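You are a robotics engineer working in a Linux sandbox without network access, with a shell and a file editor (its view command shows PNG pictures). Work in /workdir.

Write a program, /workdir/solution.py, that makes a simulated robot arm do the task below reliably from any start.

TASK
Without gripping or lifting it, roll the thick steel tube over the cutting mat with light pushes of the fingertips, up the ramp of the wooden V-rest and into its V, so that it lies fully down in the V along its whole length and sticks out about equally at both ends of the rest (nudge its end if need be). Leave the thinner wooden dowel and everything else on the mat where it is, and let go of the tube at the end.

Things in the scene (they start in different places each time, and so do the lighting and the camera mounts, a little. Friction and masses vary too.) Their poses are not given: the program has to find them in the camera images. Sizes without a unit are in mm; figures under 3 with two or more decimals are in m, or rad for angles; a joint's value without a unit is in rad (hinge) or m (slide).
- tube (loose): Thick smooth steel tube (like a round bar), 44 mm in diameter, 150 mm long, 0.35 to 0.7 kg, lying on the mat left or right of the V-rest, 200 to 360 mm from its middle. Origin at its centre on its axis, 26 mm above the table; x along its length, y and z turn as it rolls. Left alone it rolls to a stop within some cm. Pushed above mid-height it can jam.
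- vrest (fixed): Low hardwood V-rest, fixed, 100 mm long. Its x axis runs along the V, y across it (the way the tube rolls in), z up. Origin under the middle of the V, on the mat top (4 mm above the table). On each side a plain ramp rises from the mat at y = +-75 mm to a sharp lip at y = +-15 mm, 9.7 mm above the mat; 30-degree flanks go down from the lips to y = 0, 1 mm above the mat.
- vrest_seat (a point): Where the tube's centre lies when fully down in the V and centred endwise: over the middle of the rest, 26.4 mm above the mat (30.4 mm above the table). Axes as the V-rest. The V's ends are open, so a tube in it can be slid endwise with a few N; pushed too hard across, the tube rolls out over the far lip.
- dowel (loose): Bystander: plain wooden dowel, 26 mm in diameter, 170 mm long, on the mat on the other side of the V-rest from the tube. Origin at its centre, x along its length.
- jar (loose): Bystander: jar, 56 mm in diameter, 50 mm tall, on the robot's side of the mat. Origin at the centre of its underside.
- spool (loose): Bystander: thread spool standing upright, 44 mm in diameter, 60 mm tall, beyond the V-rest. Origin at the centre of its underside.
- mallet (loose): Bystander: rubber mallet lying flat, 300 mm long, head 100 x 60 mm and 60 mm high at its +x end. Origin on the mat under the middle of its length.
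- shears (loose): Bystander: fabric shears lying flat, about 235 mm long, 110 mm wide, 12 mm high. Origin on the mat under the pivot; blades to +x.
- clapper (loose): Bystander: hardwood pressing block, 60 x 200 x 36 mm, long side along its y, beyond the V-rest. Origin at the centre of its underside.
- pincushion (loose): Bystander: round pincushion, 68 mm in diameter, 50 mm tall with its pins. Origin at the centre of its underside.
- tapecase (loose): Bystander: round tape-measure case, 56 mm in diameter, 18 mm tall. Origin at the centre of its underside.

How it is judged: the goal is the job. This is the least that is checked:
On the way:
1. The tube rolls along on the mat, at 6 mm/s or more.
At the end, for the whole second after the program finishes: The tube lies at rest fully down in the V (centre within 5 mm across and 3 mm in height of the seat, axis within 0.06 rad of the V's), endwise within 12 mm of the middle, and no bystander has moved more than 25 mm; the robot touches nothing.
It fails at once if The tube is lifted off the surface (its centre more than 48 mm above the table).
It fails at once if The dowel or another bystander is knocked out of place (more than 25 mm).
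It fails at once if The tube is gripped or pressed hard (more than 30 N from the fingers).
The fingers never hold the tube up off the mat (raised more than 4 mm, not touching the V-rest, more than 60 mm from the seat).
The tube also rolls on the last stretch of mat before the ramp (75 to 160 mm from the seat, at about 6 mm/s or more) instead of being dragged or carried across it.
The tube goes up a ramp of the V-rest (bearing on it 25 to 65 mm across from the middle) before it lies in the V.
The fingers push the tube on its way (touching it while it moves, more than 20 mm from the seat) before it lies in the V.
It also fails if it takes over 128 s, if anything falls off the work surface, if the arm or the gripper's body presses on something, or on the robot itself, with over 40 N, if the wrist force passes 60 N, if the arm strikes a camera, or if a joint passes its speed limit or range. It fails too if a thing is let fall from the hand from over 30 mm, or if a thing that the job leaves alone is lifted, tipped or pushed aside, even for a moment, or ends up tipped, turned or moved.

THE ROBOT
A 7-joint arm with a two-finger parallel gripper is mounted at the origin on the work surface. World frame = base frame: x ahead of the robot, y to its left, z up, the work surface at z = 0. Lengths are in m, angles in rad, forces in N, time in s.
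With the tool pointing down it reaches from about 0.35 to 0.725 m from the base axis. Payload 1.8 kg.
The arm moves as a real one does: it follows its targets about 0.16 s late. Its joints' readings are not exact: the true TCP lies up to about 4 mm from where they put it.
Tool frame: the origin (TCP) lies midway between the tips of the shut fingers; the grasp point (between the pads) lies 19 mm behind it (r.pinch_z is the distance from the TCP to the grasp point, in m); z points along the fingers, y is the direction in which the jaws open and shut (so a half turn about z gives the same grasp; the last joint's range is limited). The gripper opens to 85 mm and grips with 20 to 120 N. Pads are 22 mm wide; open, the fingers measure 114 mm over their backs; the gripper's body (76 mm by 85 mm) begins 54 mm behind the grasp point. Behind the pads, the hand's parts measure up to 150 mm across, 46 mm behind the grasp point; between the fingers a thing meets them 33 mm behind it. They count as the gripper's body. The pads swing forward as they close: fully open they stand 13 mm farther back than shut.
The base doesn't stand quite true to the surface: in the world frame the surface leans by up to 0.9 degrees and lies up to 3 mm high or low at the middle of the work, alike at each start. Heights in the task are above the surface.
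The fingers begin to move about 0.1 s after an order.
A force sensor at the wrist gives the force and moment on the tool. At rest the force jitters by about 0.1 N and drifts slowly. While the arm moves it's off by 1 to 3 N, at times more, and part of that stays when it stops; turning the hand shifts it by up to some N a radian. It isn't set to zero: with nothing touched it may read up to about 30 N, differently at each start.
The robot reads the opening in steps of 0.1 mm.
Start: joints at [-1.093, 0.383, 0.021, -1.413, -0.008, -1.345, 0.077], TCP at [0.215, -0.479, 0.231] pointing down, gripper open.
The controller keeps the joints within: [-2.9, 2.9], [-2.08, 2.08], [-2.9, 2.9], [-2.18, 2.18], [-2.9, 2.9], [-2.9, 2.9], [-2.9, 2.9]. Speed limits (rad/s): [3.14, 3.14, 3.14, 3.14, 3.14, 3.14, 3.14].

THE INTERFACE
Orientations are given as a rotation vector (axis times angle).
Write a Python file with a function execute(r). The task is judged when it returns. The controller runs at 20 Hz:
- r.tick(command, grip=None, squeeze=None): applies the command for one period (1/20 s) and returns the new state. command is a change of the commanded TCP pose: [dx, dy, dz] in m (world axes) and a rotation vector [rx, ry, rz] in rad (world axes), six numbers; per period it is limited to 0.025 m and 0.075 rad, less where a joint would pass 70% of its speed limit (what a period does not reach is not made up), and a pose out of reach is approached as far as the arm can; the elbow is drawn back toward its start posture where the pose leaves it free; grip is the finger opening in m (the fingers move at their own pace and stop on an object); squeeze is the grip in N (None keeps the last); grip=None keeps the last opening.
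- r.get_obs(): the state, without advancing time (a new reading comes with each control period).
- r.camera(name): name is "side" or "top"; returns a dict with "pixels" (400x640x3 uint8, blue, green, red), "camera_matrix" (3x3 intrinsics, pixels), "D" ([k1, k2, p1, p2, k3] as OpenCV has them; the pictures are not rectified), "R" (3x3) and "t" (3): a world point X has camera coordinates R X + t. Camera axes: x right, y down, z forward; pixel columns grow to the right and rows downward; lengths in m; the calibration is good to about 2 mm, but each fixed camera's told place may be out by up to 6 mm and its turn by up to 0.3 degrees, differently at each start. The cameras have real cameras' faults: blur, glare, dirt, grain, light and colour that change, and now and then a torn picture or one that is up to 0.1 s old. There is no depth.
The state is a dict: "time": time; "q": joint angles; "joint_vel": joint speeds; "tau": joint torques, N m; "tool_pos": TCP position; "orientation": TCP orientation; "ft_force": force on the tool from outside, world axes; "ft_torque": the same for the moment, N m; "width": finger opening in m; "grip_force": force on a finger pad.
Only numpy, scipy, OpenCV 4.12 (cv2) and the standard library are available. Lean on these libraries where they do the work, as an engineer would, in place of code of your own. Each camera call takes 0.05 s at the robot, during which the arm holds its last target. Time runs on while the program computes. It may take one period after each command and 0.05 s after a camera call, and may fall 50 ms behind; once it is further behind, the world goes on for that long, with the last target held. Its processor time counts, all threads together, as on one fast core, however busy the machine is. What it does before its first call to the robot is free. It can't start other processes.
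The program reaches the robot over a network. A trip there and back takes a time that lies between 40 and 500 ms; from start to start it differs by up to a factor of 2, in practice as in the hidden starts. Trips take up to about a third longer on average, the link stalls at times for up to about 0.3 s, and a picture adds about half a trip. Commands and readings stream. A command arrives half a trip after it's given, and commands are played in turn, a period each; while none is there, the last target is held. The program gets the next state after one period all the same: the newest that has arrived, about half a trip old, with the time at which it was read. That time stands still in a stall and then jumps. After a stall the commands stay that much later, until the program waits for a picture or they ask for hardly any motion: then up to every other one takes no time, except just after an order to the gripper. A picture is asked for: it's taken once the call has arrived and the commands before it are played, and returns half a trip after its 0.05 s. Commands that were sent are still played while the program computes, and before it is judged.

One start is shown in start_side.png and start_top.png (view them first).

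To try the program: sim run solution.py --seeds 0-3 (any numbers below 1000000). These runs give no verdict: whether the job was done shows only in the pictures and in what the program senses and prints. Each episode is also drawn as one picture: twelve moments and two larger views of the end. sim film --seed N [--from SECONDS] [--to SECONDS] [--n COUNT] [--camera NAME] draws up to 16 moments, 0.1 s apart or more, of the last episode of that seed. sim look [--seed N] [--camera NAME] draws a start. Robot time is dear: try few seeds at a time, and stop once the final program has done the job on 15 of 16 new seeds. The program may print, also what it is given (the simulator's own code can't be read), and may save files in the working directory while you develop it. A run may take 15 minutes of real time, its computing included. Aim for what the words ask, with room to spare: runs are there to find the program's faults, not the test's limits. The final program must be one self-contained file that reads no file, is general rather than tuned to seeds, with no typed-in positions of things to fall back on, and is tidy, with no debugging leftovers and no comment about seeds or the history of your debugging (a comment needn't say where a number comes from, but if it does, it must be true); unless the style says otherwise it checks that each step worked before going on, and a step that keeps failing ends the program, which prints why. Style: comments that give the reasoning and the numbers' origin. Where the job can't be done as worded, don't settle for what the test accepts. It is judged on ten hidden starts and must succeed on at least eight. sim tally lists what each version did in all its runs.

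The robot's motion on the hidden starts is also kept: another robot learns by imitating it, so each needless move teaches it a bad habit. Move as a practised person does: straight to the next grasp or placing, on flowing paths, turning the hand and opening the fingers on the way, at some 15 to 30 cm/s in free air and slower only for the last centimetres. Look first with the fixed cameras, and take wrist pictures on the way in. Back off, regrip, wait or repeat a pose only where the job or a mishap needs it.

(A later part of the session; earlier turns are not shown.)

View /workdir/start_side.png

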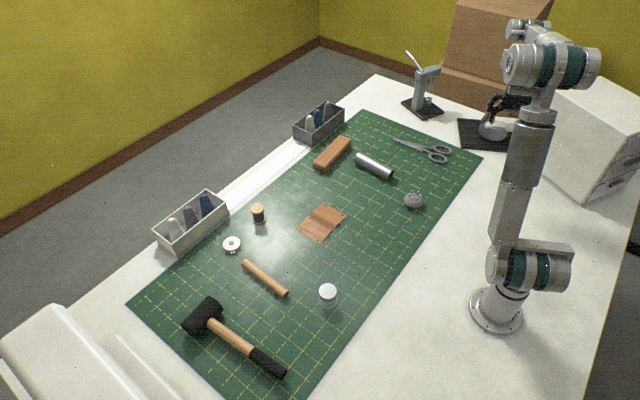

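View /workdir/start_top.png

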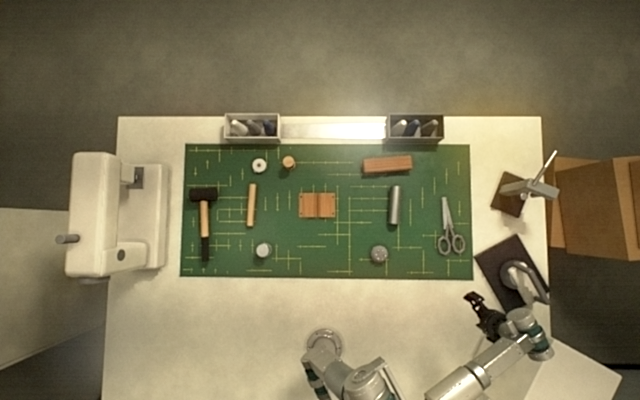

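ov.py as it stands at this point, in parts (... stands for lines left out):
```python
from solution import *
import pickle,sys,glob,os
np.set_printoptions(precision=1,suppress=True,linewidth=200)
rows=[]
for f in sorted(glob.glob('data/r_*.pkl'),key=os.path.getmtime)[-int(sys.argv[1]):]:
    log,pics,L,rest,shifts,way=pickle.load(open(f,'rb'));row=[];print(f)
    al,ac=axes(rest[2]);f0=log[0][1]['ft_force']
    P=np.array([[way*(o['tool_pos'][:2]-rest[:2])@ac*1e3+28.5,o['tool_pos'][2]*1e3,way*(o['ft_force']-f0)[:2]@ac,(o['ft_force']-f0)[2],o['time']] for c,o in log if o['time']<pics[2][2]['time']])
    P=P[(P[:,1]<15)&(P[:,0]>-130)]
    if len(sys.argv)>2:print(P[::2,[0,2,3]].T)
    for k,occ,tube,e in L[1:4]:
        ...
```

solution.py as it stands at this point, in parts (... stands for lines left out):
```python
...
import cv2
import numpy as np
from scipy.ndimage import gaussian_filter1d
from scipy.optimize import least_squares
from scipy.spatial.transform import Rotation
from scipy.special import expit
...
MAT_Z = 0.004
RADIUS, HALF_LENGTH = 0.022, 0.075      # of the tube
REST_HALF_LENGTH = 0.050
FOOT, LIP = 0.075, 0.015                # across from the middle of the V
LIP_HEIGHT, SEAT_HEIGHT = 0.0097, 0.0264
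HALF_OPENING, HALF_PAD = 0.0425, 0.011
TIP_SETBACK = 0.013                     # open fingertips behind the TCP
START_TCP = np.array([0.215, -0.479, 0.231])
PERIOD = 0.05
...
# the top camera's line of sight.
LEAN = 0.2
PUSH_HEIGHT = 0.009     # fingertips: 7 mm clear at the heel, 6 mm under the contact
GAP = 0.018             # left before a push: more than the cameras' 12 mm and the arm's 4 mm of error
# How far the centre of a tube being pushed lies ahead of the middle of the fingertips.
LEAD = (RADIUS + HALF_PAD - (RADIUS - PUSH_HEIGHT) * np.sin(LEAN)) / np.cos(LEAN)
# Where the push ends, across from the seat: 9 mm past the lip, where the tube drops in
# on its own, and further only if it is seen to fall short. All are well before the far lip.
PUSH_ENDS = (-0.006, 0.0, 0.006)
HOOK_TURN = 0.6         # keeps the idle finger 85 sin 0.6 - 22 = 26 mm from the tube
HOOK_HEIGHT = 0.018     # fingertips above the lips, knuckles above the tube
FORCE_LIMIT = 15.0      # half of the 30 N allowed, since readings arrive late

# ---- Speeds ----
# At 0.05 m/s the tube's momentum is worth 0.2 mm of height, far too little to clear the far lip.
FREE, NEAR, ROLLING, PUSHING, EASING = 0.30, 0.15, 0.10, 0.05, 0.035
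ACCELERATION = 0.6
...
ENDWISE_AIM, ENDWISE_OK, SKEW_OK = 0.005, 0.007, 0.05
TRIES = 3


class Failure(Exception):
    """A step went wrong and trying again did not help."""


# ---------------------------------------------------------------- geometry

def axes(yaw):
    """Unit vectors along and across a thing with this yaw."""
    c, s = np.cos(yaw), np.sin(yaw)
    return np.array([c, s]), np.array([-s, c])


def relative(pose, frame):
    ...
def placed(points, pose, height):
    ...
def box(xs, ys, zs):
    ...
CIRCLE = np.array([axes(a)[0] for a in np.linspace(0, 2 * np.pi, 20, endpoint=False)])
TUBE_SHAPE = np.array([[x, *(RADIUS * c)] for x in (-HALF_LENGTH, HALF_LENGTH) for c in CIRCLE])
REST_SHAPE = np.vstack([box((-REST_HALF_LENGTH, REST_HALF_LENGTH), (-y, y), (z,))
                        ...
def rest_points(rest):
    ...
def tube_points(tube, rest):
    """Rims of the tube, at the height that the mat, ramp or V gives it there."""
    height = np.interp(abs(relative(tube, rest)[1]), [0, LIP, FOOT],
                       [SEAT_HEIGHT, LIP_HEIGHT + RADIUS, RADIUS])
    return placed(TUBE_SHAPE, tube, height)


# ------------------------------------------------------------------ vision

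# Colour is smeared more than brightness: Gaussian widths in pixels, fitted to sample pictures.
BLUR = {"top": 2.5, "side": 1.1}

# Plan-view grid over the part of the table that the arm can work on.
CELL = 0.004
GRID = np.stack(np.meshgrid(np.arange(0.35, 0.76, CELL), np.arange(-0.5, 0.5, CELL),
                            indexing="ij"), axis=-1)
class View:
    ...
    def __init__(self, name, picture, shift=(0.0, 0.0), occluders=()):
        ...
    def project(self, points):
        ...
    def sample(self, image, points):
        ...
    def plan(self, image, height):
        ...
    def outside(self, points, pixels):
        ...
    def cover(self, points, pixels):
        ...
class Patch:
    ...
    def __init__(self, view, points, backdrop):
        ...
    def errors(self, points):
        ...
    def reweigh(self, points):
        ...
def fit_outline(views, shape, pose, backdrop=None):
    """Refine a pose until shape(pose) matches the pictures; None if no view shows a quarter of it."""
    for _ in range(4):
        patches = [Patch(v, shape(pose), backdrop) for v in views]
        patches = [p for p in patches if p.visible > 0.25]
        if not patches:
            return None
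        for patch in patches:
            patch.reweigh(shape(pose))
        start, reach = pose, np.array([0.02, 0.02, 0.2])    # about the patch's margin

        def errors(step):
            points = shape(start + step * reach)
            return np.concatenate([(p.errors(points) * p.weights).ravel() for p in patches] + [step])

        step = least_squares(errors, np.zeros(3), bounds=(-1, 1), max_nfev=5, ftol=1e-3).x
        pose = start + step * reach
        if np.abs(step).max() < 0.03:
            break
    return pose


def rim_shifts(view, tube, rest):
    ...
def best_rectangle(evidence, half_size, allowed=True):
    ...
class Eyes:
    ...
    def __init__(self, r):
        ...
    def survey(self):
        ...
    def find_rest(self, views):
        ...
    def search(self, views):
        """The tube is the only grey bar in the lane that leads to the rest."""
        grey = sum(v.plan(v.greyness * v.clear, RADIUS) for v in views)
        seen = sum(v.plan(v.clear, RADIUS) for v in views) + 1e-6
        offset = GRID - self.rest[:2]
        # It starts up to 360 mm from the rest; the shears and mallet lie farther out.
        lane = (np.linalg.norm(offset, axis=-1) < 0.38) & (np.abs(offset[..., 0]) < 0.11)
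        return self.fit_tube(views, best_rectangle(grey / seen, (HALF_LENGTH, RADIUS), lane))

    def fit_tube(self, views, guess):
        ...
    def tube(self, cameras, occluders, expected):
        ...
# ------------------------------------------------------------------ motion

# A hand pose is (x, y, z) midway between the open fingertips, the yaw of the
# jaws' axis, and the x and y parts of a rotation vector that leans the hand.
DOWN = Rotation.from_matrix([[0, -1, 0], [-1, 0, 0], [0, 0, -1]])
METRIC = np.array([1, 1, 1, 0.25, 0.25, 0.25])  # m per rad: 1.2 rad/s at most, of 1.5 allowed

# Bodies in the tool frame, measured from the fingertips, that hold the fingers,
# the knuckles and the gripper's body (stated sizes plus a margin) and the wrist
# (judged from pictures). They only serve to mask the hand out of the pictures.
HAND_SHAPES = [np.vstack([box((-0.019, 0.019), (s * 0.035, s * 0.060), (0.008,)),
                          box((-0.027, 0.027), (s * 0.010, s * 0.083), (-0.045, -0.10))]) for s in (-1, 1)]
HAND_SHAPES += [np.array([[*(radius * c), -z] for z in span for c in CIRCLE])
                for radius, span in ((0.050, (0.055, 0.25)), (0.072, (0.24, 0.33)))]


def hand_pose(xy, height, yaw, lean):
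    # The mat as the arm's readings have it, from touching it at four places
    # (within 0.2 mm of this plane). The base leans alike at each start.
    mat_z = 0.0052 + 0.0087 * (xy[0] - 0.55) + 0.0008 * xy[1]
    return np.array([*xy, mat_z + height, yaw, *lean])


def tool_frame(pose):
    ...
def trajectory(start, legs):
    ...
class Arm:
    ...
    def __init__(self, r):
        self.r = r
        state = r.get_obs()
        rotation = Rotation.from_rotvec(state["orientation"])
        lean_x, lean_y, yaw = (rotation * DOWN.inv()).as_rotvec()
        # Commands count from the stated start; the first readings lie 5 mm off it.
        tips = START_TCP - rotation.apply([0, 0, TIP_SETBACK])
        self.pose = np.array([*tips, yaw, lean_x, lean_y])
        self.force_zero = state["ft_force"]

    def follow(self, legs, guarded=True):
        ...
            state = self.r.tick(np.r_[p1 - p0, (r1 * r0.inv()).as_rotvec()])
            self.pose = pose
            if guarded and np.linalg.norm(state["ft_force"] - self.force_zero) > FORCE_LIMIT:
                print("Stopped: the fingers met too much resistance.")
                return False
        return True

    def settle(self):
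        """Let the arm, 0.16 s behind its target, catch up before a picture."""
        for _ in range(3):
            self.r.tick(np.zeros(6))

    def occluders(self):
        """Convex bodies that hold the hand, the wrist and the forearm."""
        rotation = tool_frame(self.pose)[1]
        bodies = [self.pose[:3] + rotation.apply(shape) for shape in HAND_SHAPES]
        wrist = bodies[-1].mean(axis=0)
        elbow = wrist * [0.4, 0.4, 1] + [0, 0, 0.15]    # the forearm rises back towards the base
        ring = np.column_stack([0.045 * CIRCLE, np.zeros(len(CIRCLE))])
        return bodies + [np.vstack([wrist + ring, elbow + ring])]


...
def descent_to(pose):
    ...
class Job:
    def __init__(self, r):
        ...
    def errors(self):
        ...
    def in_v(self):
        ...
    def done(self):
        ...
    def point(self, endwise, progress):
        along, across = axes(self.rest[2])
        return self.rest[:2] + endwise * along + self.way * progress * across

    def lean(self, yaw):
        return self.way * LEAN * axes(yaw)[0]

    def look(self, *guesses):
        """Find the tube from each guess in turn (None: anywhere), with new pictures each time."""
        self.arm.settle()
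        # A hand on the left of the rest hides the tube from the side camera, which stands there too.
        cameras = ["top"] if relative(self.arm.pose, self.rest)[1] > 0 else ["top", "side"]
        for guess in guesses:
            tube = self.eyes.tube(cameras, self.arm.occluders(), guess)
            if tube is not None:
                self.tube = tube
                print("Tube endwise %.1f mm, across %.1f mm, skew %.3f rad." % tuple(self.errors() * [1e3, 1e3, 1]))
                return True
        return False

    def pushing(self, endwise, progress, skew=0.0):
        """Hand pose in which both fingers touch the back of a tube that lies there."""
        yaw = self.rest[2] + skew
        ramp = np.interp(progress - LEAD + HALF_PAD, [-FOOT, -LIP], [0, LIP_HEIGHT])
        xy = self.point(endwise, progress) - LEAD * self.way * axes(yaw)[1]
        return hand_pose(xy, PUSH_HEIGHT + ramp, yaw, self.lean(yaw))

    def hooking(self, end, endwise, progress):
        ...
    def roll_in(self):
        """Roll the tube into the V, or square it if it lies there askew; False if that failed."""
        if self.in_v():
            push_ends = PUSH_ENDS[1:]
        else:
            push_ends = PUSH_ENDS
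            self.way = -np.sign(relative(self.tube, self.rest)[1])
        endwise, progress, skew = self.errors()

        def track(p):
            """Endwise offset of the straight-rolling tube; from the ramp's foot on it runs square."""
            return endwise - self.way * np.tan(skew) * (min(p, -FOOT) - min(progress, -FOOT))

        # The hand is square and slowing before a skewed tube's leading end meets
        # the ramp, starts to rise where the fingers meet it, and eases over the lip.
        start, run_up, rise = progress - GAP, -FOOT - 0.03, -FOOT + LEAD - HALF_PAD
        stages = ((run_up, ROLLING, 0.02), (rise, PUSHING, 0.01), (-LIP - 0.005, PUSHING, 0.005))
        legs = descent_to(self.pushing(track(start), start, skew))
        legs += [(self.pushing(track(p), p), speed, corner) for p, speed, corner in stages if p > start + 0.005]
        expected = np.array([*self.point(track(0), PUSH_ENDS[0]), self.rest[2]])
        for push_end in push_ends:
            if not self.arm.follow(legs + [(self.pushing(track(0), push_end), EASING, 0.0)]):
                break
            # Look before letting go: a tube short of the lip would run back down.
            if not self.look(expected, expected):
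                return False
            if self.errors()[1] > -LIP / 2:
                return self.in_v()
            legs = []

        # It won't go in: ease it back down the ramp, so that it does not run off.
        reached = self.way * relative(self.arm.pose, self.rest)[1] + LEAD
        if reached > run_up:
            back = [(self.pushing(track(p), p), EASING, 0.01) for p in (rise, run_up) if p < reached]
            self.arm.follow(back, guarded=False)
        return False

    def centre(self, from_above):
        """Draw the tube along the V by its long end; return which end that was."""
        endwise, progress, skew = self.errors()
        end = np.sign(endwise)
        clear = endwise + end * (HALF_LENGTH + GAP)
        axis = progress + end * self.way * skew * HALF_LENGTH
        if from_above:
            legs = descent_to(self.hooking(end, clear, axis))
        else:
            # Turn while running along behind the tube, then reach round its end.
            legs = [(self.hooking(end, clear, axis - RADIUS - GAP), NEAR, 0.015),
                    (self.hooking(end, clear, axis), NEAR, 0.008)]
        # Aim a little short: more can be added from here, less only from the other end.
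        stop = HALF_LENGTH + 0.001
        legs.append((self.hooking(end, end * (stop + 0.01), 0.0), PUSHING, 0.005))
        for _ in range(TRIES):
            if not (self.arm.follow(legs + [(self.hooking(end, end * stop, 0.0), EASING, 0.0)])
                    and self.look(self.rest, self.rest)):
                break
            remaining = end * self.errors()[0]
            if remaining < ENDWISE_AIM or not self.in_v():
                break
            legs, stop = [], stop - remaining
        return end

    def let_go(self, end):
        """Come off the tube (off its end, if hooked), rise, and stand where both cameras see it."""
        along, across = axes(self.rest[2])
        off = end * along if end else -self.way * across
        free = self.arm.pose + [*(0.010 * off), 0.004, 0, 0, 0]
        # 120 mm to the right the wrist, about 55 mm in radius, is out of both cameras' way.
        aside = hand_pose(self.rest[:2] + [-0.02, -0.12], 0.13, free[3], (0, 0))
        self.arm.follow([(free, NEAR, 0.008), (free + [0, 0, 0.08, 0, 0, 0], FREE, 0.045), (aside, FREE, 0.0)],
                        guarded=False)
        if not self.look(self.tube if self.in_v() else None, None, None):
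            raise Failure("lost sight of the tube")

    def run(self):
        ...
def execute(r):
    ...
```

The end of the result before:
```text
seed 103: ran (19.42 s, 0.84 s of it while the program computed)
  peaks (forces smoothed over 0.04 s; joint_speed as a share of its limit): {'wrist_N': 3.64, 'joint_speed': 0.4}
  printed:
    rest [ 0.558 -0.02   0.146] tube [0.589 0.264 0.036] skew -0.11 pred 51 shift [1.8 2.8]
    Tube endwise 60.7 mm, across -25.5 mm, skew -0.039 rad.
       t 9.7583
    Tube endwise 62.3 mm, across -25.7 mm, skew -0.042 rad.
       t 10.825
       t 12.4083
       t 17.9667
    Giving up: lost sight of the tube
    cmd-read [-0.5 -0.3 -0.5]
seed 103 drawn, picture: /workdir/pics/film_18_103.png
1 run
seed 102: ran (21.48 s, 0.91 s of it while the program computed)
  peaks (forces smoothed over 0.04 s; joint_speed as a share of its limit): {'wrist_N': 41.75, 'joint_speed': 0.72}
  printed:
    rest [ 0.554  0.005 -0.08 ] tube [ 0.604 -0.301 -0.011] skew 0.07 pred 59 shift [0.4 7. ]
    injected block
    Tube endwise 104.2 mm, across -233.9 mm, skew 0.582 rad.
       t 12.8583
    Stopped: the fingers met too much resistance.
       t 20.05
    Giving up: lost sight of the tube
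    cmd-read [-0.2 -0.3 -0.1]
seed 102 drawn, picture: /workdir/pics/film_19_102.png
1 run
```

```bash
cd /workdir; sim film --seed 103 --from 8.5 --to 16 --n 16 --camera top; sim film --seed 102 --from 5.5 --to 17 --n 16 --camera top; sed -i 's/L\[1:4\]/L[1:4]/' ov.py; python3 - <<'E'
from solution import *
import pickle,glob,os
np.set_printoptions(precision=1,suppress=True,linewidth=200)
rows=[]
for f in sorted(glob.glob('data/r_*.pkl'),key=os.path.getmtime)[-2:]:
    log,pics,L,rest,shifts,way=pickle.load(open(f,'rb'));al,ac=axes(rest[2]);f0=log[0][1]['ft_force']
    P=np.array([[o['time'],(o['tool_pos'][:2]-rest[:2])@al*1e3,way*(o['tool_pos'][:2]-rest[:2])@ac*1e3+28.5,o['tool_pos'][2]*1e3,way*(o['ft_force']-f0)[:2]@ac,(o['ft_force']-f0)[2]] for c,o in log])
    print(f,way);print(P[(P[:,3]<30)&(P[:,0]<13.5)&(P[:,2]>-130)][::3].T)
    T=[]
    for n,p,o in pics[2:8]:
        c=(View(n,p).project(np.r_[rest[:2],0])[0]-[80,60]).astype(int);T.append(cv2.resize(p['pixels'][c[1]:c[1]+120,c[0]:c[0]+160],None,fx=2,fy=2))
    rows.append(np.hstack(T))
cv2.imwrite('v.png',np.vstack(rows))
E
ls -t pics | head -3
```

View /workdir/v.png

```text
picture: /workdir/pics/part_0_103.png
picture: /workdir/pics/part_1_102.png
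data/r_558_020.pkl -1.0
[[   7.5    7.6    7.7    7.9    8.1    8.2    8.3    8.5    8.6    8.8    8.9    9.1    9.9   10.1   10.2   11.    11.1   11.3   12.6   12.7   12.8   13.    13.2]
 [  57.7   56.2   54.8   53.8   53.1   52.7   51.9   51.2   51.4   51.3   51.1   50.9   49.7   50.4   50.7   51.3   51.3   51.2   50.9   51.    51.    51.7   51.2]
 [-129.5 -113.6 -103.5  -94.   -86.3  -79.8  -73.9  -70.4  -62.7  -49.4  -41.2  -35.5  -20.7  -21.4  -21.7  -13.4  -13.4  -13.5   -5.9   -6.    -6.1   -8.   -18.3]
 [   2.4    2.3    2.2    2.2    2.2    2.2    2.     1.7    2.1    3.5    4.5    5.3    7.2    7.5    7.7    9.     9.     9.    10.1   10.1   10.2   11.7   19.4]
 [  -0.2    0.9    0.1   -0.2    0.2    0.6   -0.2   -1.6   -3.1   -2.2   -1.8   -3.1   -0.7   -0.4   -0.7   -1.6   -1.5   -1.2    0.2    0.1    0.     1.    -1. ]
 [   0.1    0.4    0.1    0.9    0.4    0.3    0.5    0.7    0.5    0.5    0.6    1.3    0.    -0.3   -0.2    0.7    0.6    0.5    0.1    0.1    0.1    0.1   -0.6]]
data/r_554_005.pkl 1.0
[[   6.     6.2    6.3    6.5    6.6    6.8    6.9    7.     7.2    7.4    7.5    7.6    7.8    8.     8.1    8.3    8.4    8.6    8.7    8.9    9.     9.2    9.3    9.5    9.6    9.8    9.9]
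 [  63.5   62.7   61.6   60.9   60.4   60.1   59.6   58.9   58.2   58.7   59.3   59.7   59.7   58.6   58.1   58.3   59.1   59.8   60.    60.3   60.5   60.7   60.9   61.1   61.1   61.2   59.6]
 [-127.7 -112.8 -103.2  -93.3  -85.4  -78.   -73.5  -69.8  -67.2  -50.5  -39.3  -32.   -32.   -44.1  -56.   -63.4  -63.8  -66.5  -73.   -78.4  -83.5  -89.3  -94.5  -99.8 -103.9 -108.5 -113.1]
 [   2.1    2.2    2.1    2.1    2.1    2.1    2.     2.1    2.5    3.4    4.5    4.9    5.1    4.8    3.4    2.5    2.3    2.3    2.2    2.2    2.2    2.1    2.1    2.1    2.2    4.4   11.5]
 [   0.1    0.1    0.1   -0.5   -0.1    0.4   -0.6   -0.4   -2.9   -0.3   -0.4    0.4    1.4    0.6   -0.6   -0.1    0.3    0.3    0.3    0.6   -0.     0.1    0.8    0.3    0.3    0.1   -0.3]
 [   0.3    0.3    0.1   -0.2    0.6    0.9    0.8   -0.4    0.5    0.1    0.    -0.2   -0.2    0.7   -0.9   -0.     0.1   -0.3    0.2    0.4    0.3    0.5    0.8    0.    -0.1    0.3   -0.8]]
part_1_102.png
part_0_103.png
film_19_102.png
```

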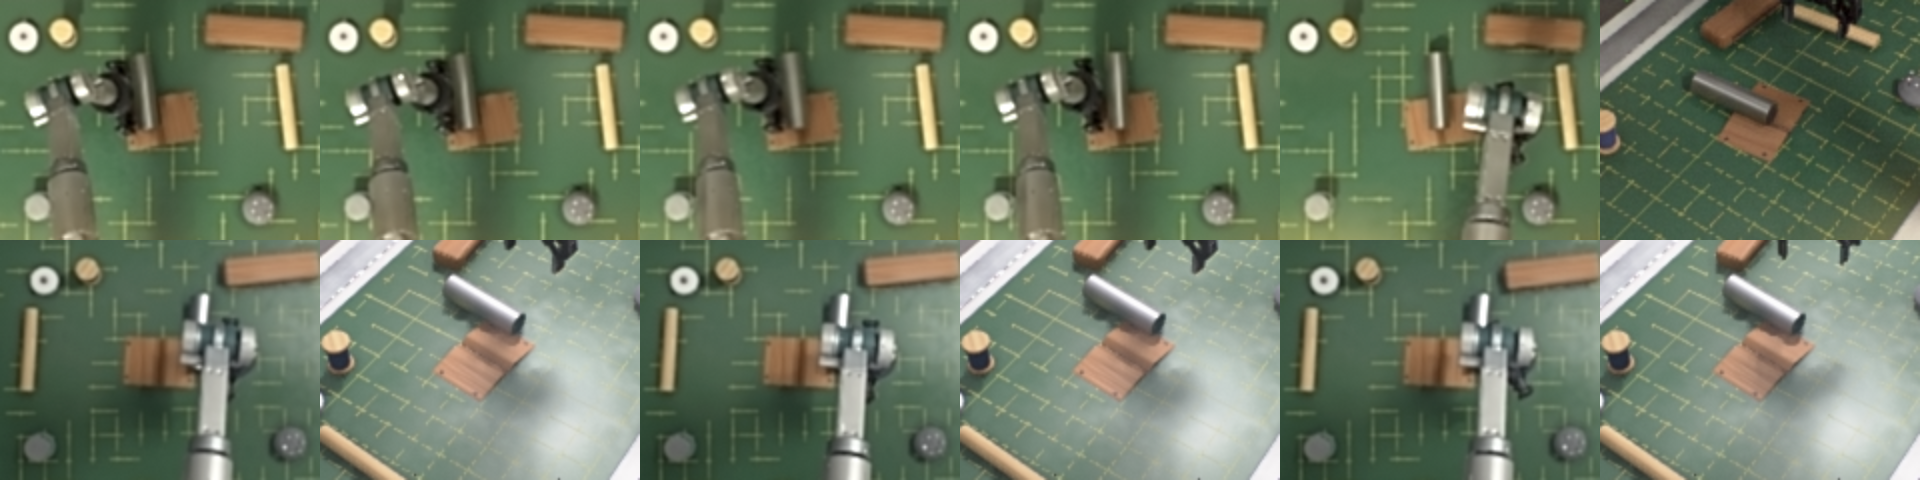

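```bash
cd /workdir; cat > dbg.py <<'E'
from solution import *
import pickle,glob,os
np.set_printoptions(precision=2,suppress=True,linewidth=200)
rows=[]
for f,items in(('data/r_558_020.pkl',[(1,[2],(.051,-.022)),(2,[3],(.051,-.022)),(3,[4],(.051,-.022)),(3,[5],(.051,-.022)),(4,[6,7],None)]),('data/r_554_005.pkl',[(1,[2,3],None),(1,[4,5],None),(1,[6,7],None)])):
    log,pics,L,rest,shifts,way=pickle.load(open(f,'rb'));print([l[0] for l in L])
    e=Eyes(None);e.rest=rest;al,ac=axes(rest[2])
    for k,ii,g in items:
        V=[View(pics[i][0],pics[i][1],shifts[pics[i][0]],L[k][1]) for i in ii]
        grey=sum(v.plan(v.greyness*v.clear,RADIUS) for v in V)/(sum(v.plan(v.clear,RADIUS) for v in V)+1e-6)
        offset=GRID-rest[:2];lane=(np.linalg.norm(offset,axis=-1)<0.38)&(np.abs(offset[...,0])<0.11)
        g=best_rectangle(grey,(HALF_LENGTH,RADIUS),lane) if g is None else np.r_[rest[:2]+g[0]*al+way*g[1]*ac,rest[2]]
        t=fit_outline(V,lambda p:tube_points(p,rest),g,rest_points(rest))
        core=placed(box(np.linspace(-0.06,0.06,25),(-0.008,0,0.008),(0,)),t,RADIUS+0.01)[None]
        print(relative(g,rest)*1e3,relative(t,rest)*1e3,[(v.sample(v.greyness,core).mean(),v.sample(v.clear,core).mean()) for v in V])
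        row=[]
        for v in (V*2)[:2]:
            row+=[v.plan(v.picture['pixels'],RADIUS)//(2-v.plan(v.clear,RADIUS))[...,None],np.dstack([v.plan(v.greyness,RADIUS)*255]*3).astype(np.uint8)]
        rows.append(np.hstack([r[::-1,::-1] for r in row]))
cv2.imwrite('v.png',cv2.resize(np.vstack(rows),None,fx=2,fy=2))
E
python3 dbg.py
```

View /workdir/v.png

```text
[2, 3, 4, 6, 12]
[51. 22.  0.] [ 60.74  25.54 -38.92] [(np.float32(0.6877181), np.float64(0.38666666666666666))]
[51. 22.  0.] [ 62.35  25.72 -41.74] [(np.float32(0.6628506), np.float64(0.17333333333333334))]
Traceback (most recent call last):
  File "/workdir/dbg.py", line 14, in <module>
    core=placed(box(np.linspace(-0.06,0.06,25),(-0.008,0,0.008),(0,)),t,RADIUS+0.01)[None]
         ~~~~~~^^^^^^^^^^^^^^^^^^^^^^^^^^^^^^^^^^^^^^^^^^^^^^^^^^^^^^^^^^^^^^^^^^^^^
  File "/workdir/solution.py", line 78, in placed
    return Rotation.from_euler("z", pose[2]).apply(points) + [pose[0], pose[1], MAT_Z + height]
                                    ~~~~^^^
TypeError: 'NoneType' object is not subscriptable
```

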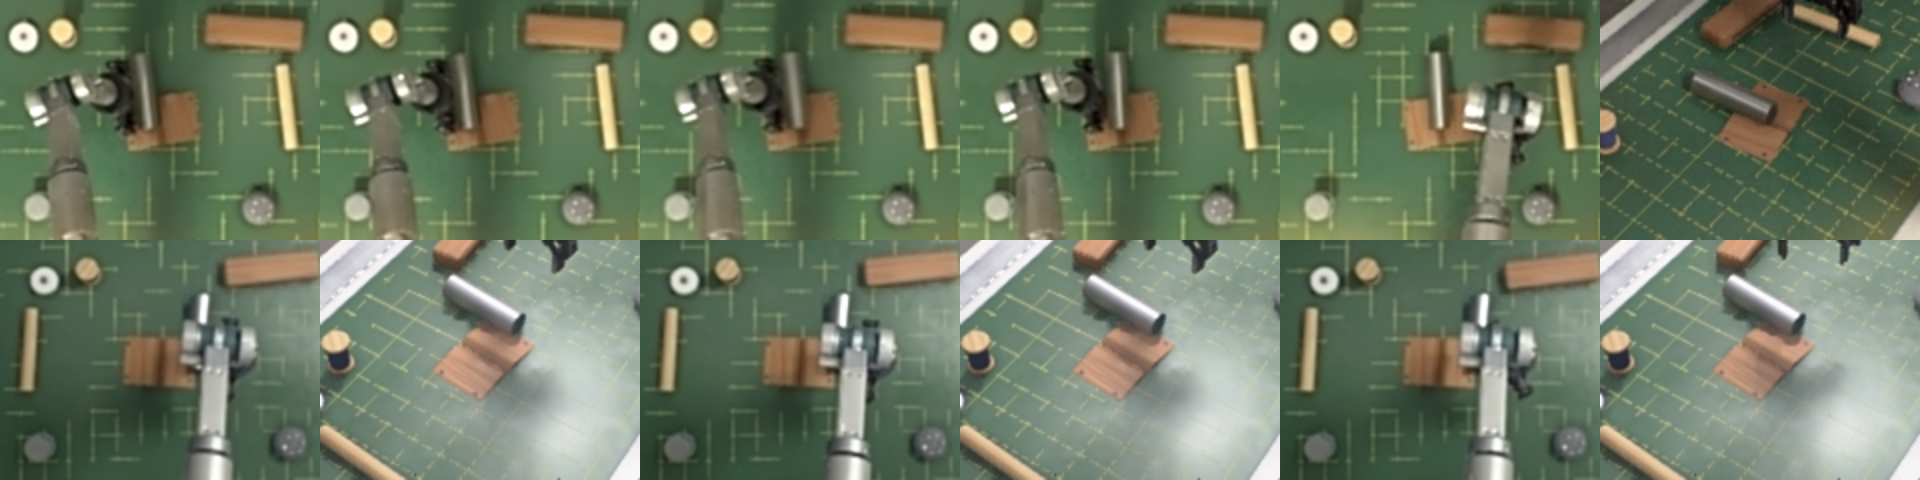

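```bash
cd /workdir; sed -i 's/(2,\[3\],(.051,-.022)),(3,\[4\],(.051,-.022)),(3,\[5\],(.051,-.022))/(2,[3],(.051,-.014)),(3,[4],(.051,-.006)),(3,[5],(.051,-.006))/; s/^        core=/        if t is None: print("none");t=g\n        core=/' dbg.py; python3 dbg.py
```

View /workdir/v.png

```text
[2, 3, 4, 6, 12]
[51. 22.  0.] [ 60.74  25.54 -38.92] [(np.float32(0.6877181), np.float64(0.38666666666666666))]
[51. 14.  0.] [ 62.35  25.72 -41.73] [(np.float32(0.6627971), np.float64(0.17333333333333334))]
[51.  6.  0.] [ 59.35   6.63 -71.95] [(np.float32(0.68167704), np.float64(0.4533333333333333))]
[51.  6.  0.] [  58.08    0.47 -134.51] [(np.float32(0.66260266), np.float64(0.64))]
[  46.8  -289.88  354.35] [  33.99 -313.28  636.28] [(np.float32(0.15277492), np.float64(0.9066666666666666)), (np.float32(0.35980424), np.float64(0.0))]
[2, 6, 12]
[  68.07 -200.56 -220.01] [  58.36 -200.32 -424.79] [(np.float32(0.59096754), np.float64(0.0)), (np.float32(0.2441599), np.float64(0.52))]
[  76.86 -260.05  479.99] [ 104.22 -233.91  582.02] [(np.float32(0.4388624), np.float64(0.18666666666666668)), (np.float32(0.19587858), np.float64(0.04))]
[  76.86 -260.05  479.99] [  91.54 -251.93  184.25] [(np.float32(0.47175577), np.float64(0.3466666666666667)), (np.float32(0.17684011), np.float64(0.0))]
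```

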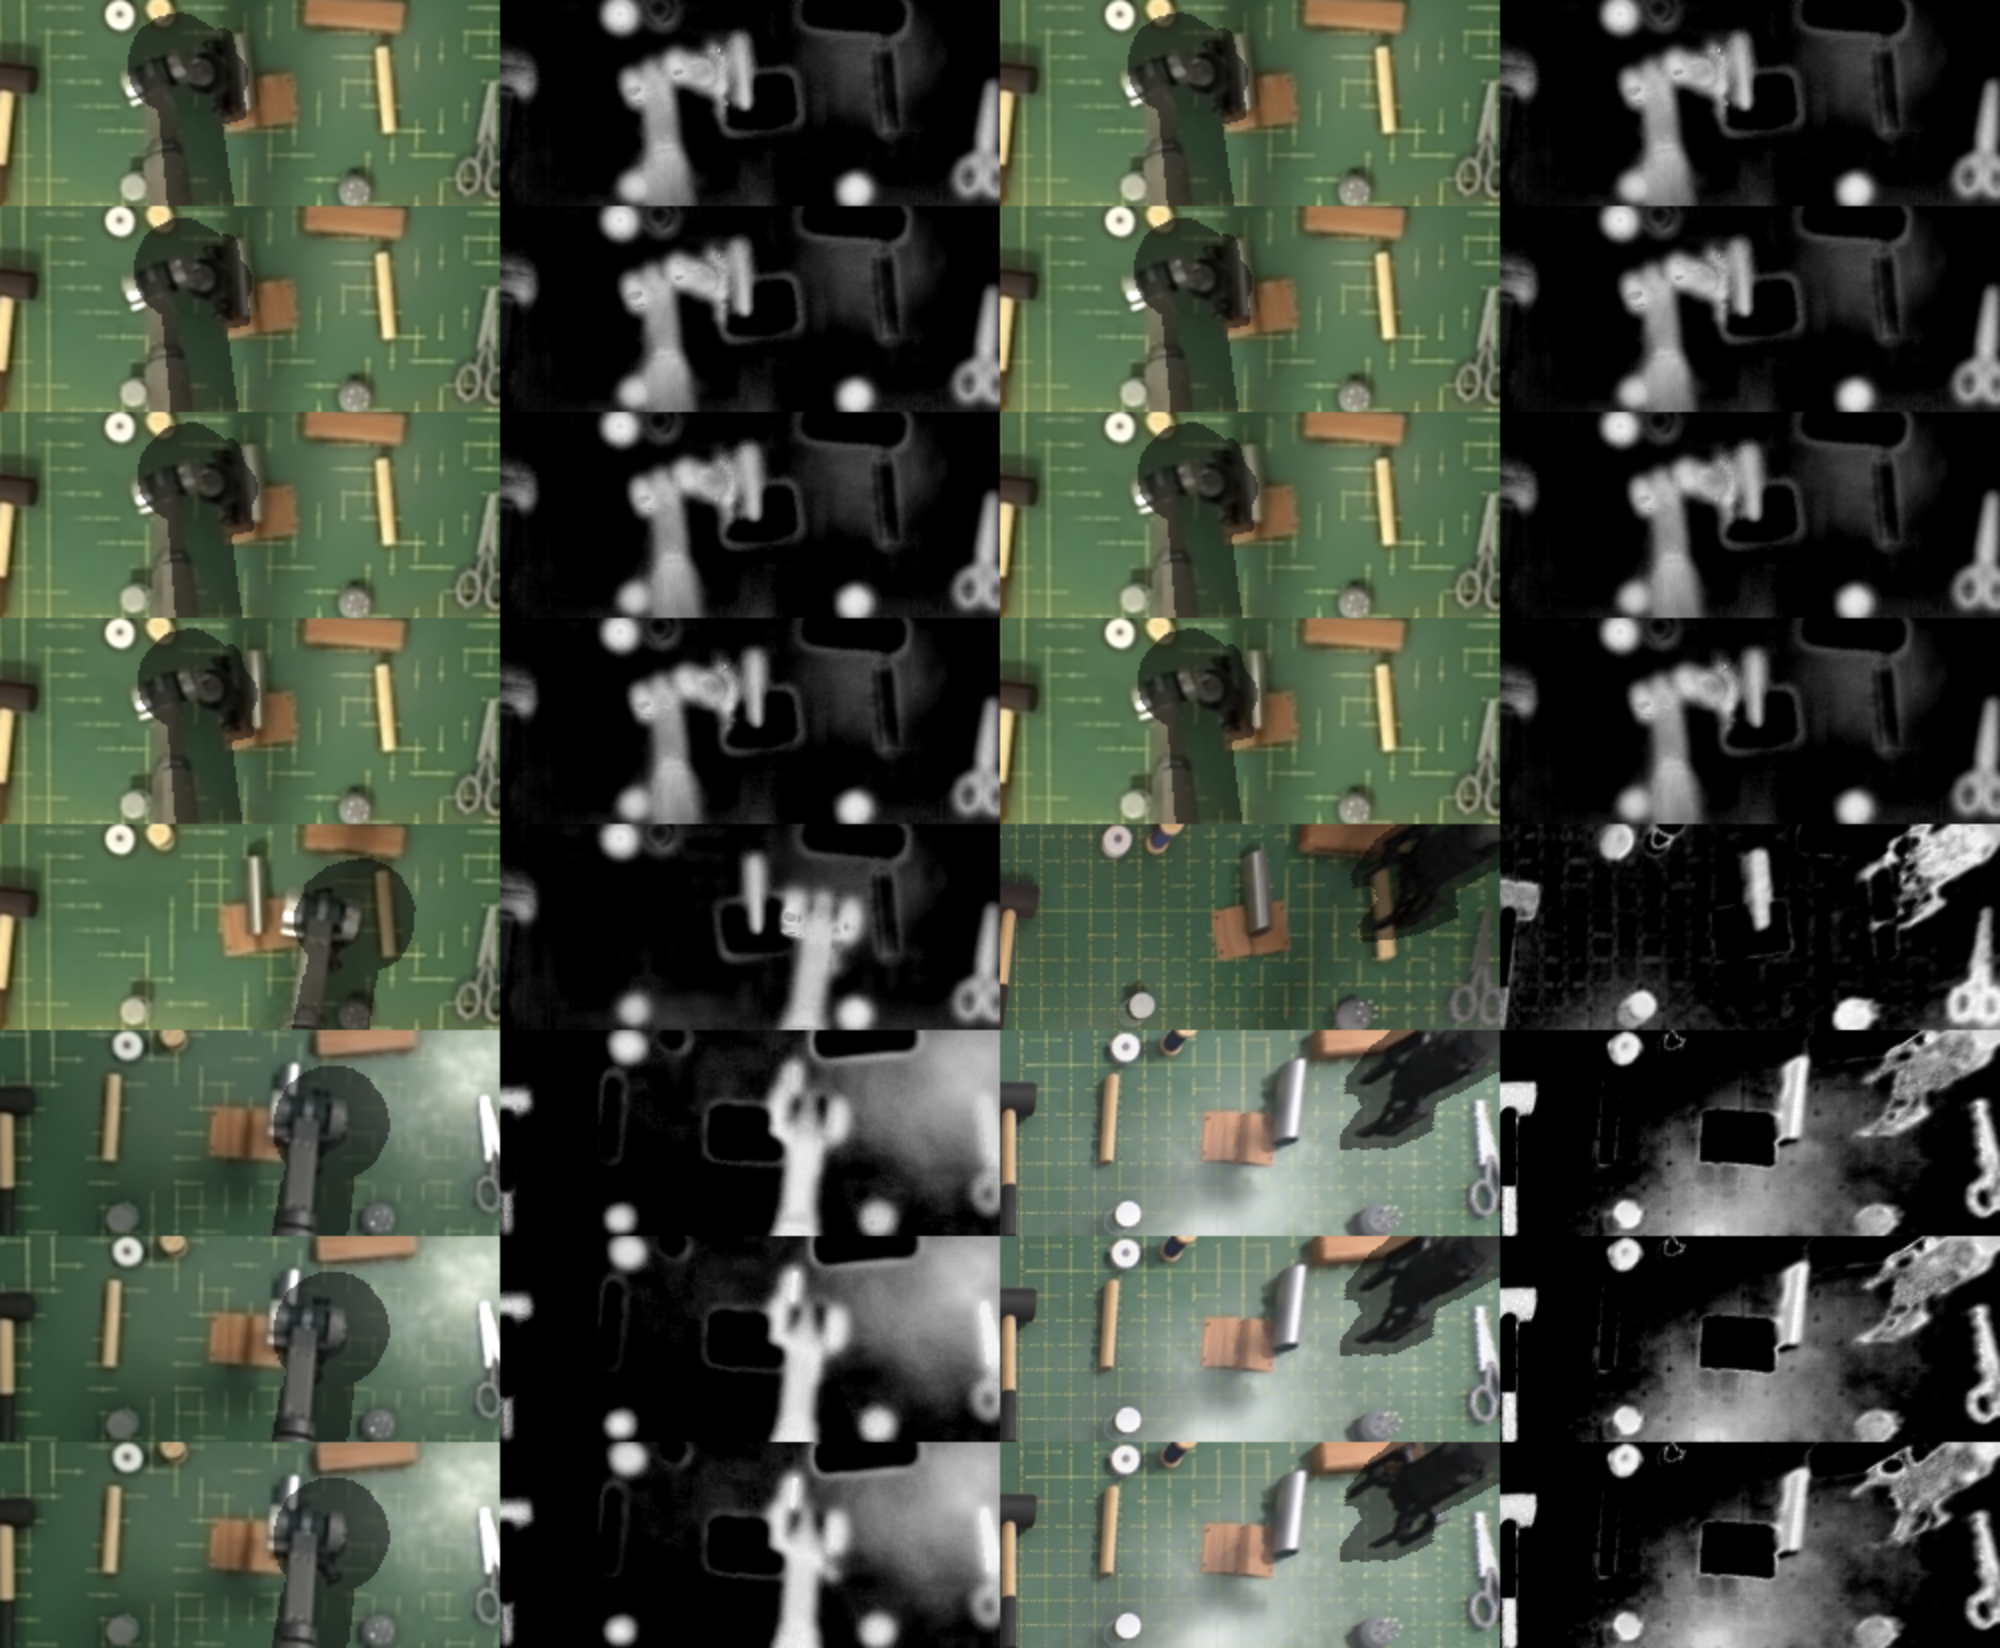

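```bash
cd /workdir; python3 - <<'E'
s=open('/workdir/solution.py').read()
def R(a,b):
    global s
    assert a in s,a
    s=s.replace(a,b,1)
def B(a,b,c):
    global s
    i=s.index(a);j=s.index(b,i) if b else len(s);s=s[:i]+c+s[j:]
B("        grey = sum(v.plan","        offset = GRID",'''        grey = sum(v.plan(v.greyness, RADIUS) * v.plan(v.clear, RADIUS) for v in views)
''')
R("best_rectangle(grey / seen,","best_rectangle(grey,")
R("p.visible > 0.25","p.visible > 0.12");R("shows a quarter of it","shows an eighth of it")
B("# Bodies in the tool frame","\n\ndef hand_pose",'''# Convex bodies, in the tool frame but from the fingertips, that mask the fingers with their
# knuckles and the gripper's body out of the pictures: the stated sizes plus some 5 mm.
HAND_SHAPES = [np.vstack([box((-0.016, 0.016), (s * 0.037, s * 0.060), (0.005,)),
                          box((-0.022, 0.022), (s * 0.010, s * 0.081), (-0.045, -0.10))]) for s in (-1, 1)]
HAND_SHAPES.append(np.array([[*(0.045 * c), -z] for z in (0.06, 0.25) for c in CIRCLE]))
''')
B("        wrist = bodies[-1]","\n\n# ----------",'''        # As judged from pictures, the wrist lies 280 mm up the hand and 40 mm to
        # its left, and the forearm rises from there back towards the base.
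        wrist = self.pose[:3] + rotation.apply([0, 0, -0.28]) + [0, 0.04, 0]
        elbow = wrist * [0.4, 0.4, 1] + [0, 0, 0.15]
        ring = np.column_stack([CIRCLE, np.zeros(len(CIRCLE))])
        return bodies + [np.vstack([wrist + 0.06 * ring + [0, 0, dz] for dz in (-0.04, 0.04)]),
                         np.vstack([end + 0.04 * ring for end in (wrist, elbow)])]
''')
R("        self.pose = np.array([*tips, yaw, lean_x, lean_y])\n","        self.home = self.pose = np.array([*tips, yaw, lean_x, lean_y])\n")
R("PUSH_ENDS = (-0.006, 0.0, 0.006)","PUSH_ENDS = (-0.006, -0.001, 0.004)")
R("further only if it is seen to fall short.","further only if it isn't seen to have. ".strip())
R("        expected = np.array([*self.point(track(0), PUSH_ENDS[0]), self.rest[2]])\n","")
R('''            if not self.look(expected, expected):
                return False
            if self.errors()[1] > -LIP / 2:
''','''            expected = np.array([*self.point(track(0), push_end), self.rest[2]])
            if self.look(expected) and self.errors()[1] > -LIP / 2:
''')
B("    def look(self","    def pushing",'''    def look(self, expected):
        """Update the tube's pose, from where it is expected (None: anywhere); False if unseen."""
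        self.arm.settle()
        # A hand on the left of the rest hides the tube from the side camera, which stands there too.
        cameras = ["top"] if relative(self.arm.pose, self.rest)[1] > 0 else ["top", "side"]
        for _ in range(2):      # a picture may be torn
            tube = self.eyes.tube(cameras, self.arm.occluders(), expected)
            if tube is not None:
                self.tube = tube
                print("Tube endwise %.1f mm, across %.1f mm, skew %.3f rad." % tuple(self.errors() * [1e3, 1e3, 1]))
                return True
        return False

''')
R("self.look(self.rest, self.rest)","self.look(self.rest)")
B("        # 120 mm to the right","    def run",'''        legs = [(free, NEAR, 0.008), (free + [0, 0, 0.08, 0, 0, 0], FREE, 0.045)]
        if self.in_v():
            # Just to the right of the rest, the wrist is out of both cameras' way.
            aside = hand_pose(self.rest[:2] + [-0.02, -0.13], 0.13, free[3], (0, 0))
            self.arm.follow(legs + [(aside, FREE, 0.0)], guarded=False)
            if self.look(self.tube):
                return
            legs = []
        # The arm is a grey bar too, so search the mat only with it back at its start.
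        self.arm.follow(legs + [(self.arm.home, FREE, 0.0)], guarded=False)
        if not self.look(None):
            raise Failure("lost sight of the tube")

''')
open('/workdir/solution.py','w').write(s)
s=open('/workdir/dbg.py').read()
s=s.replace("V=[View(","o=pics[ii[-1]][2];a=Arm(type('R',(),{'get_obs':lambda s:o})());Rr=Rotation.from_rotvec(o['orientation']);a.pose[:3]=o['tool_pos']-Rr.apply([0,0,.013]);a.pose[4:]=(Rr*DOWN.inv()*Rotation.from_euler('z',-a.pose[3])).as_rotvec()[:2]\n        V=[View(").replace("L[k][1])","a.occluders())")
s=s.replace("grey=sum(v.plan(v.greyness*v.clear,RADIUS) for v in V)/(sum(v.plan(v.clear,RADIUS) for v in V)+1e-6)","grey=sum(v.plan(v.greyness,RADIUS)*v.plan(v.clear,RADIUS) for v in V)")
s=s.replace("(1,[4,5],None),(1,[6,7],None)])","]),('data/r_565_025.pkl',[(1,[2,3],(.044,-.006)),(1,[4,5],(0,0))])")
open('/workdir/dbg.py','w').write(s)
E
python3 dbg.py
```

View /workdir/v.png

```text
[2, 3, 4, 6, 12]
[51. 22.  0.] [ 60.85  25.93 -44.44] [(np.float32(0.6754997), np.float64(0.5466666666666666))]
[51. 14.  0.] [ 62.03  25.96 -47.75] [(np.float32(0.64988047), np.float64(0.26666666666666666))]
[51.  6.  0.] [ 59.62   6.72 -72.31] [(np.float32(0.69999444), np.float64(0.56))]
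[51.  6.  0.] [  59.34    0.53 -138.53] [(np.float32(0.67901295), np.float64(0.8666666666666667))]
[  72.19   -6.57 -145.65] [ 60.26  -1.27 -69.46] [(np.float32(0.69778275), np.float64(1.0)), (np.float32(0.79167366), np.float64(1.0))]
[2, 6, 12]
[ 83.05 -87.   -20.01] [ 68.19 -83.47 -22.77] [(np.float32(0.73742676), np.float64(0.09333333333333334)), (np.float32(0.8709614), np.float64(1.0))]
[2, 4, 6, 8]
[44. -6.  0.] [ 40.54  -1.27 -31.36] [(np.float32(0.8903357), np.float64(0.16)), (np.float32(0.78961504), np.float64(0.8666666666666667))]
[0. 0. 0.] [  8.06  -0.83 -31.19] [(np.float32(0.90262216), np.float64(0.0)), (np.float32(0.76921993), np.float64(0.92))]
```

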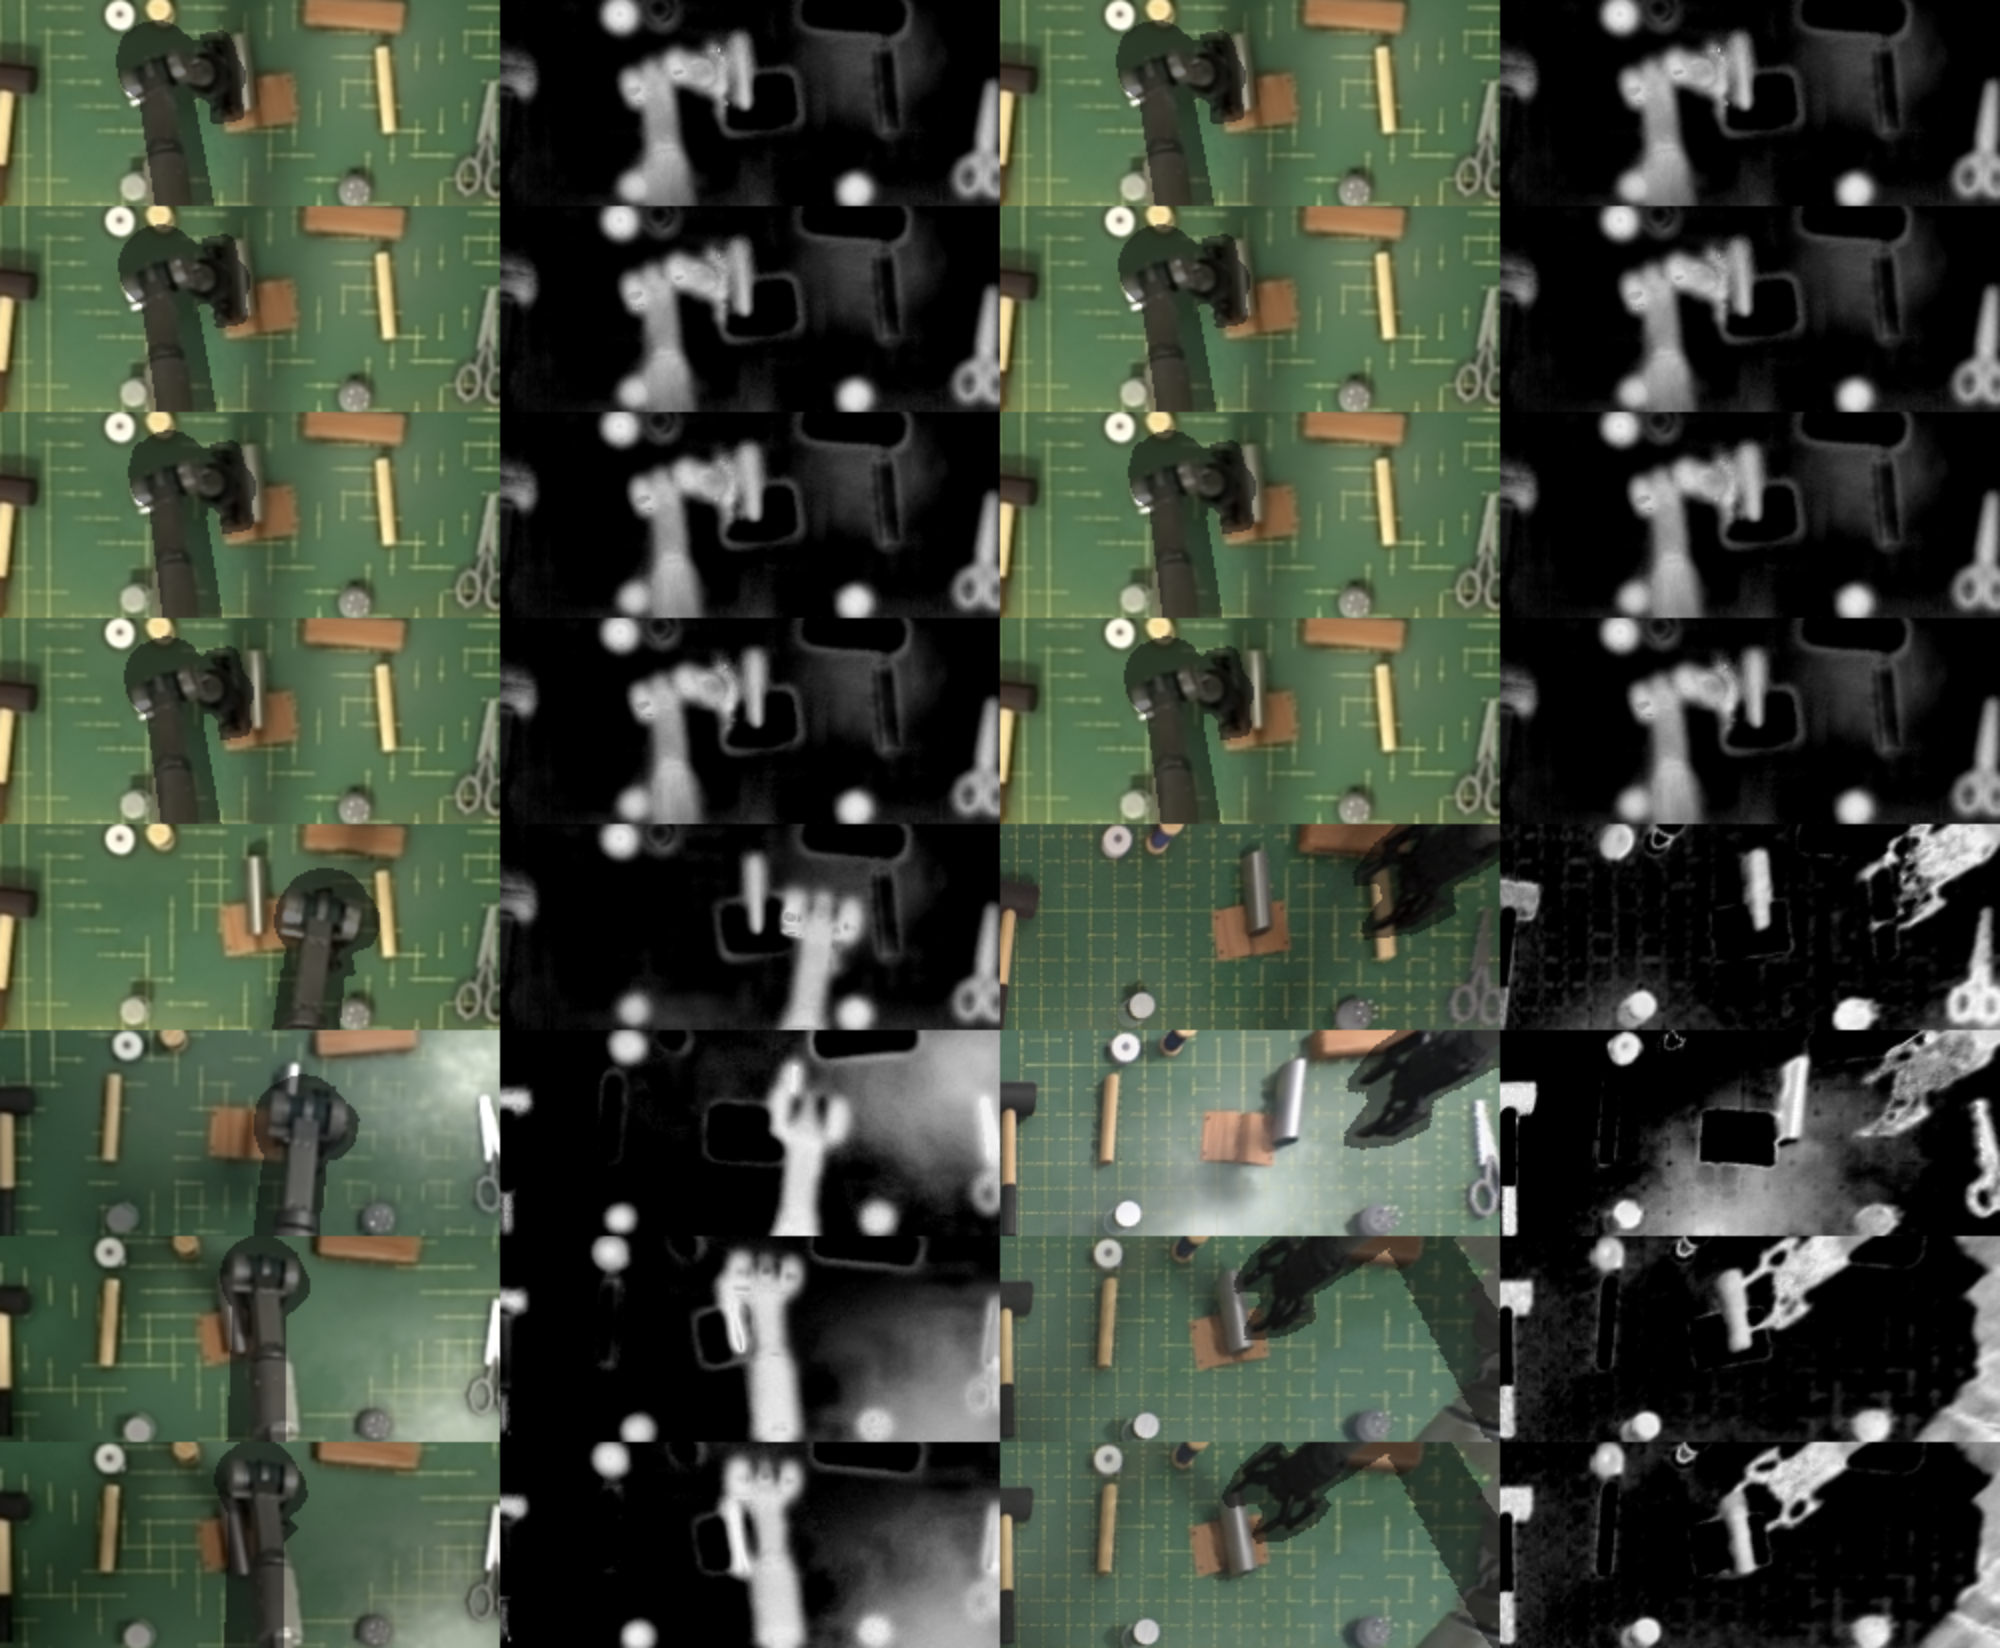

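```bash
cd /workdir; python3 - <<'E'
s=open('/workdir/solution.py').read()
a=s.index("    def settle");b=s.index("    def occluders")
s=s[:a]+'''    def settle(self):
        """Wait until the arm reports that it has caught up with its target, or at most 0.8 s."""
        target = tool_frame(self.pose)[0]
        for _ in range(16):
            if np.linalg.norm(self.r.tick(np.zeros(6))["tool_pos"] - target) < 0.0025:
                return

'''+s[b:]
open('/workdir/solution.py','w').write(s)
E
grep -n -B2 "^PUSH_ENDS" solution.py
cat solution.py fa.py wrap.py > ta.py; cat solution.py fb.py wrap.py > tb.py; sim run ta.py --seeds 103; sim run tb.py --seeds 102; python3 ov.py 2 >/dev/null
```

```text
40-# Where the push ends, across from the seat: 9 mm past the lip, where the tube drops in
41-# on its own, and further only if it isn't seen to have. All are well before the far lip.
42:PUSH_ENDS = (-0.006, -0.001, 0.004)
seed 103: ran (26.19 s, 0.75 s of it while the program computed)
  peaks (forces smoothed over 0.04 s; joint_speed as a share of its limit): {'wrist_N': 3.64, 'joint_speed': 0.4}
  printed:
    rest [ 0.558 -0.02   0.146] tube [0.589 0.264 0.036] skew -0.11 pred 51 shift [1.8 2.8]
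    Tube endwise 59.1 mm, across -26.8 mm, skew -0.049 rad.
       t 10.0333
    Tube endwise 58.8 mm, across -20.4 mm, skew -0.060 rad.
       t 11.575
    Tube endwise 59.5 mm, across -0.9 mm, skew -0.136 rad.
       t 13.05
    Tube endwise 57.6 mm, across 1.0 mm, skew -0.077 rad.
       t 16.3917
    Tube endwise 0.3 mm, across 0.4 mm, skew 0.004 rad.
       t 21.2833
    Tube endwise 1.5 mm, across 0.4 mm, skew -0.007 rad.
       t 24.7
    The tube lies centred in the V.
    cmd-read [-0.6 -0.2 -0.3]
seed 103 drawn, picture: /workdir/pics/film_20_103.png
1 run
seed 102: ran (28.99 s, 0.74 s of it while the program computed)
  peaks (forces smoothed over 0.04 s; joint_speed as a share of its limit): {'wrist_N': 2.89, 'joint_speed': 0.72}
  printed:
    rest [ 0.554  0.005 -0.08 ] tube [ 0.604 -0.301 -0.011] skew 0.07 pred 59 shift [0.4 7. ]
    injected block
    Tube endwise 65.0 mm, across -81.9 mm, skew -0.024 rad.
       t 13.6333
    Tube endwise 66.3 mm, across -1.1 mm, skew 0.067 rad.
       t 19.85
    Tube endwise 4.2 mm, across -0.1 mm, skew -0.011 rad.
       t 24.6667
    Tube endwise 6.7 mm, across 0.0 mm, skew -0.015 rad.
       t 27.5583
    The tube lies centred in the V.
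    cmd-read [-0.4 -0.4 -0.2]
seed 102 drawn, picture: /workdir/pics/film_21_102.png
1 run
```

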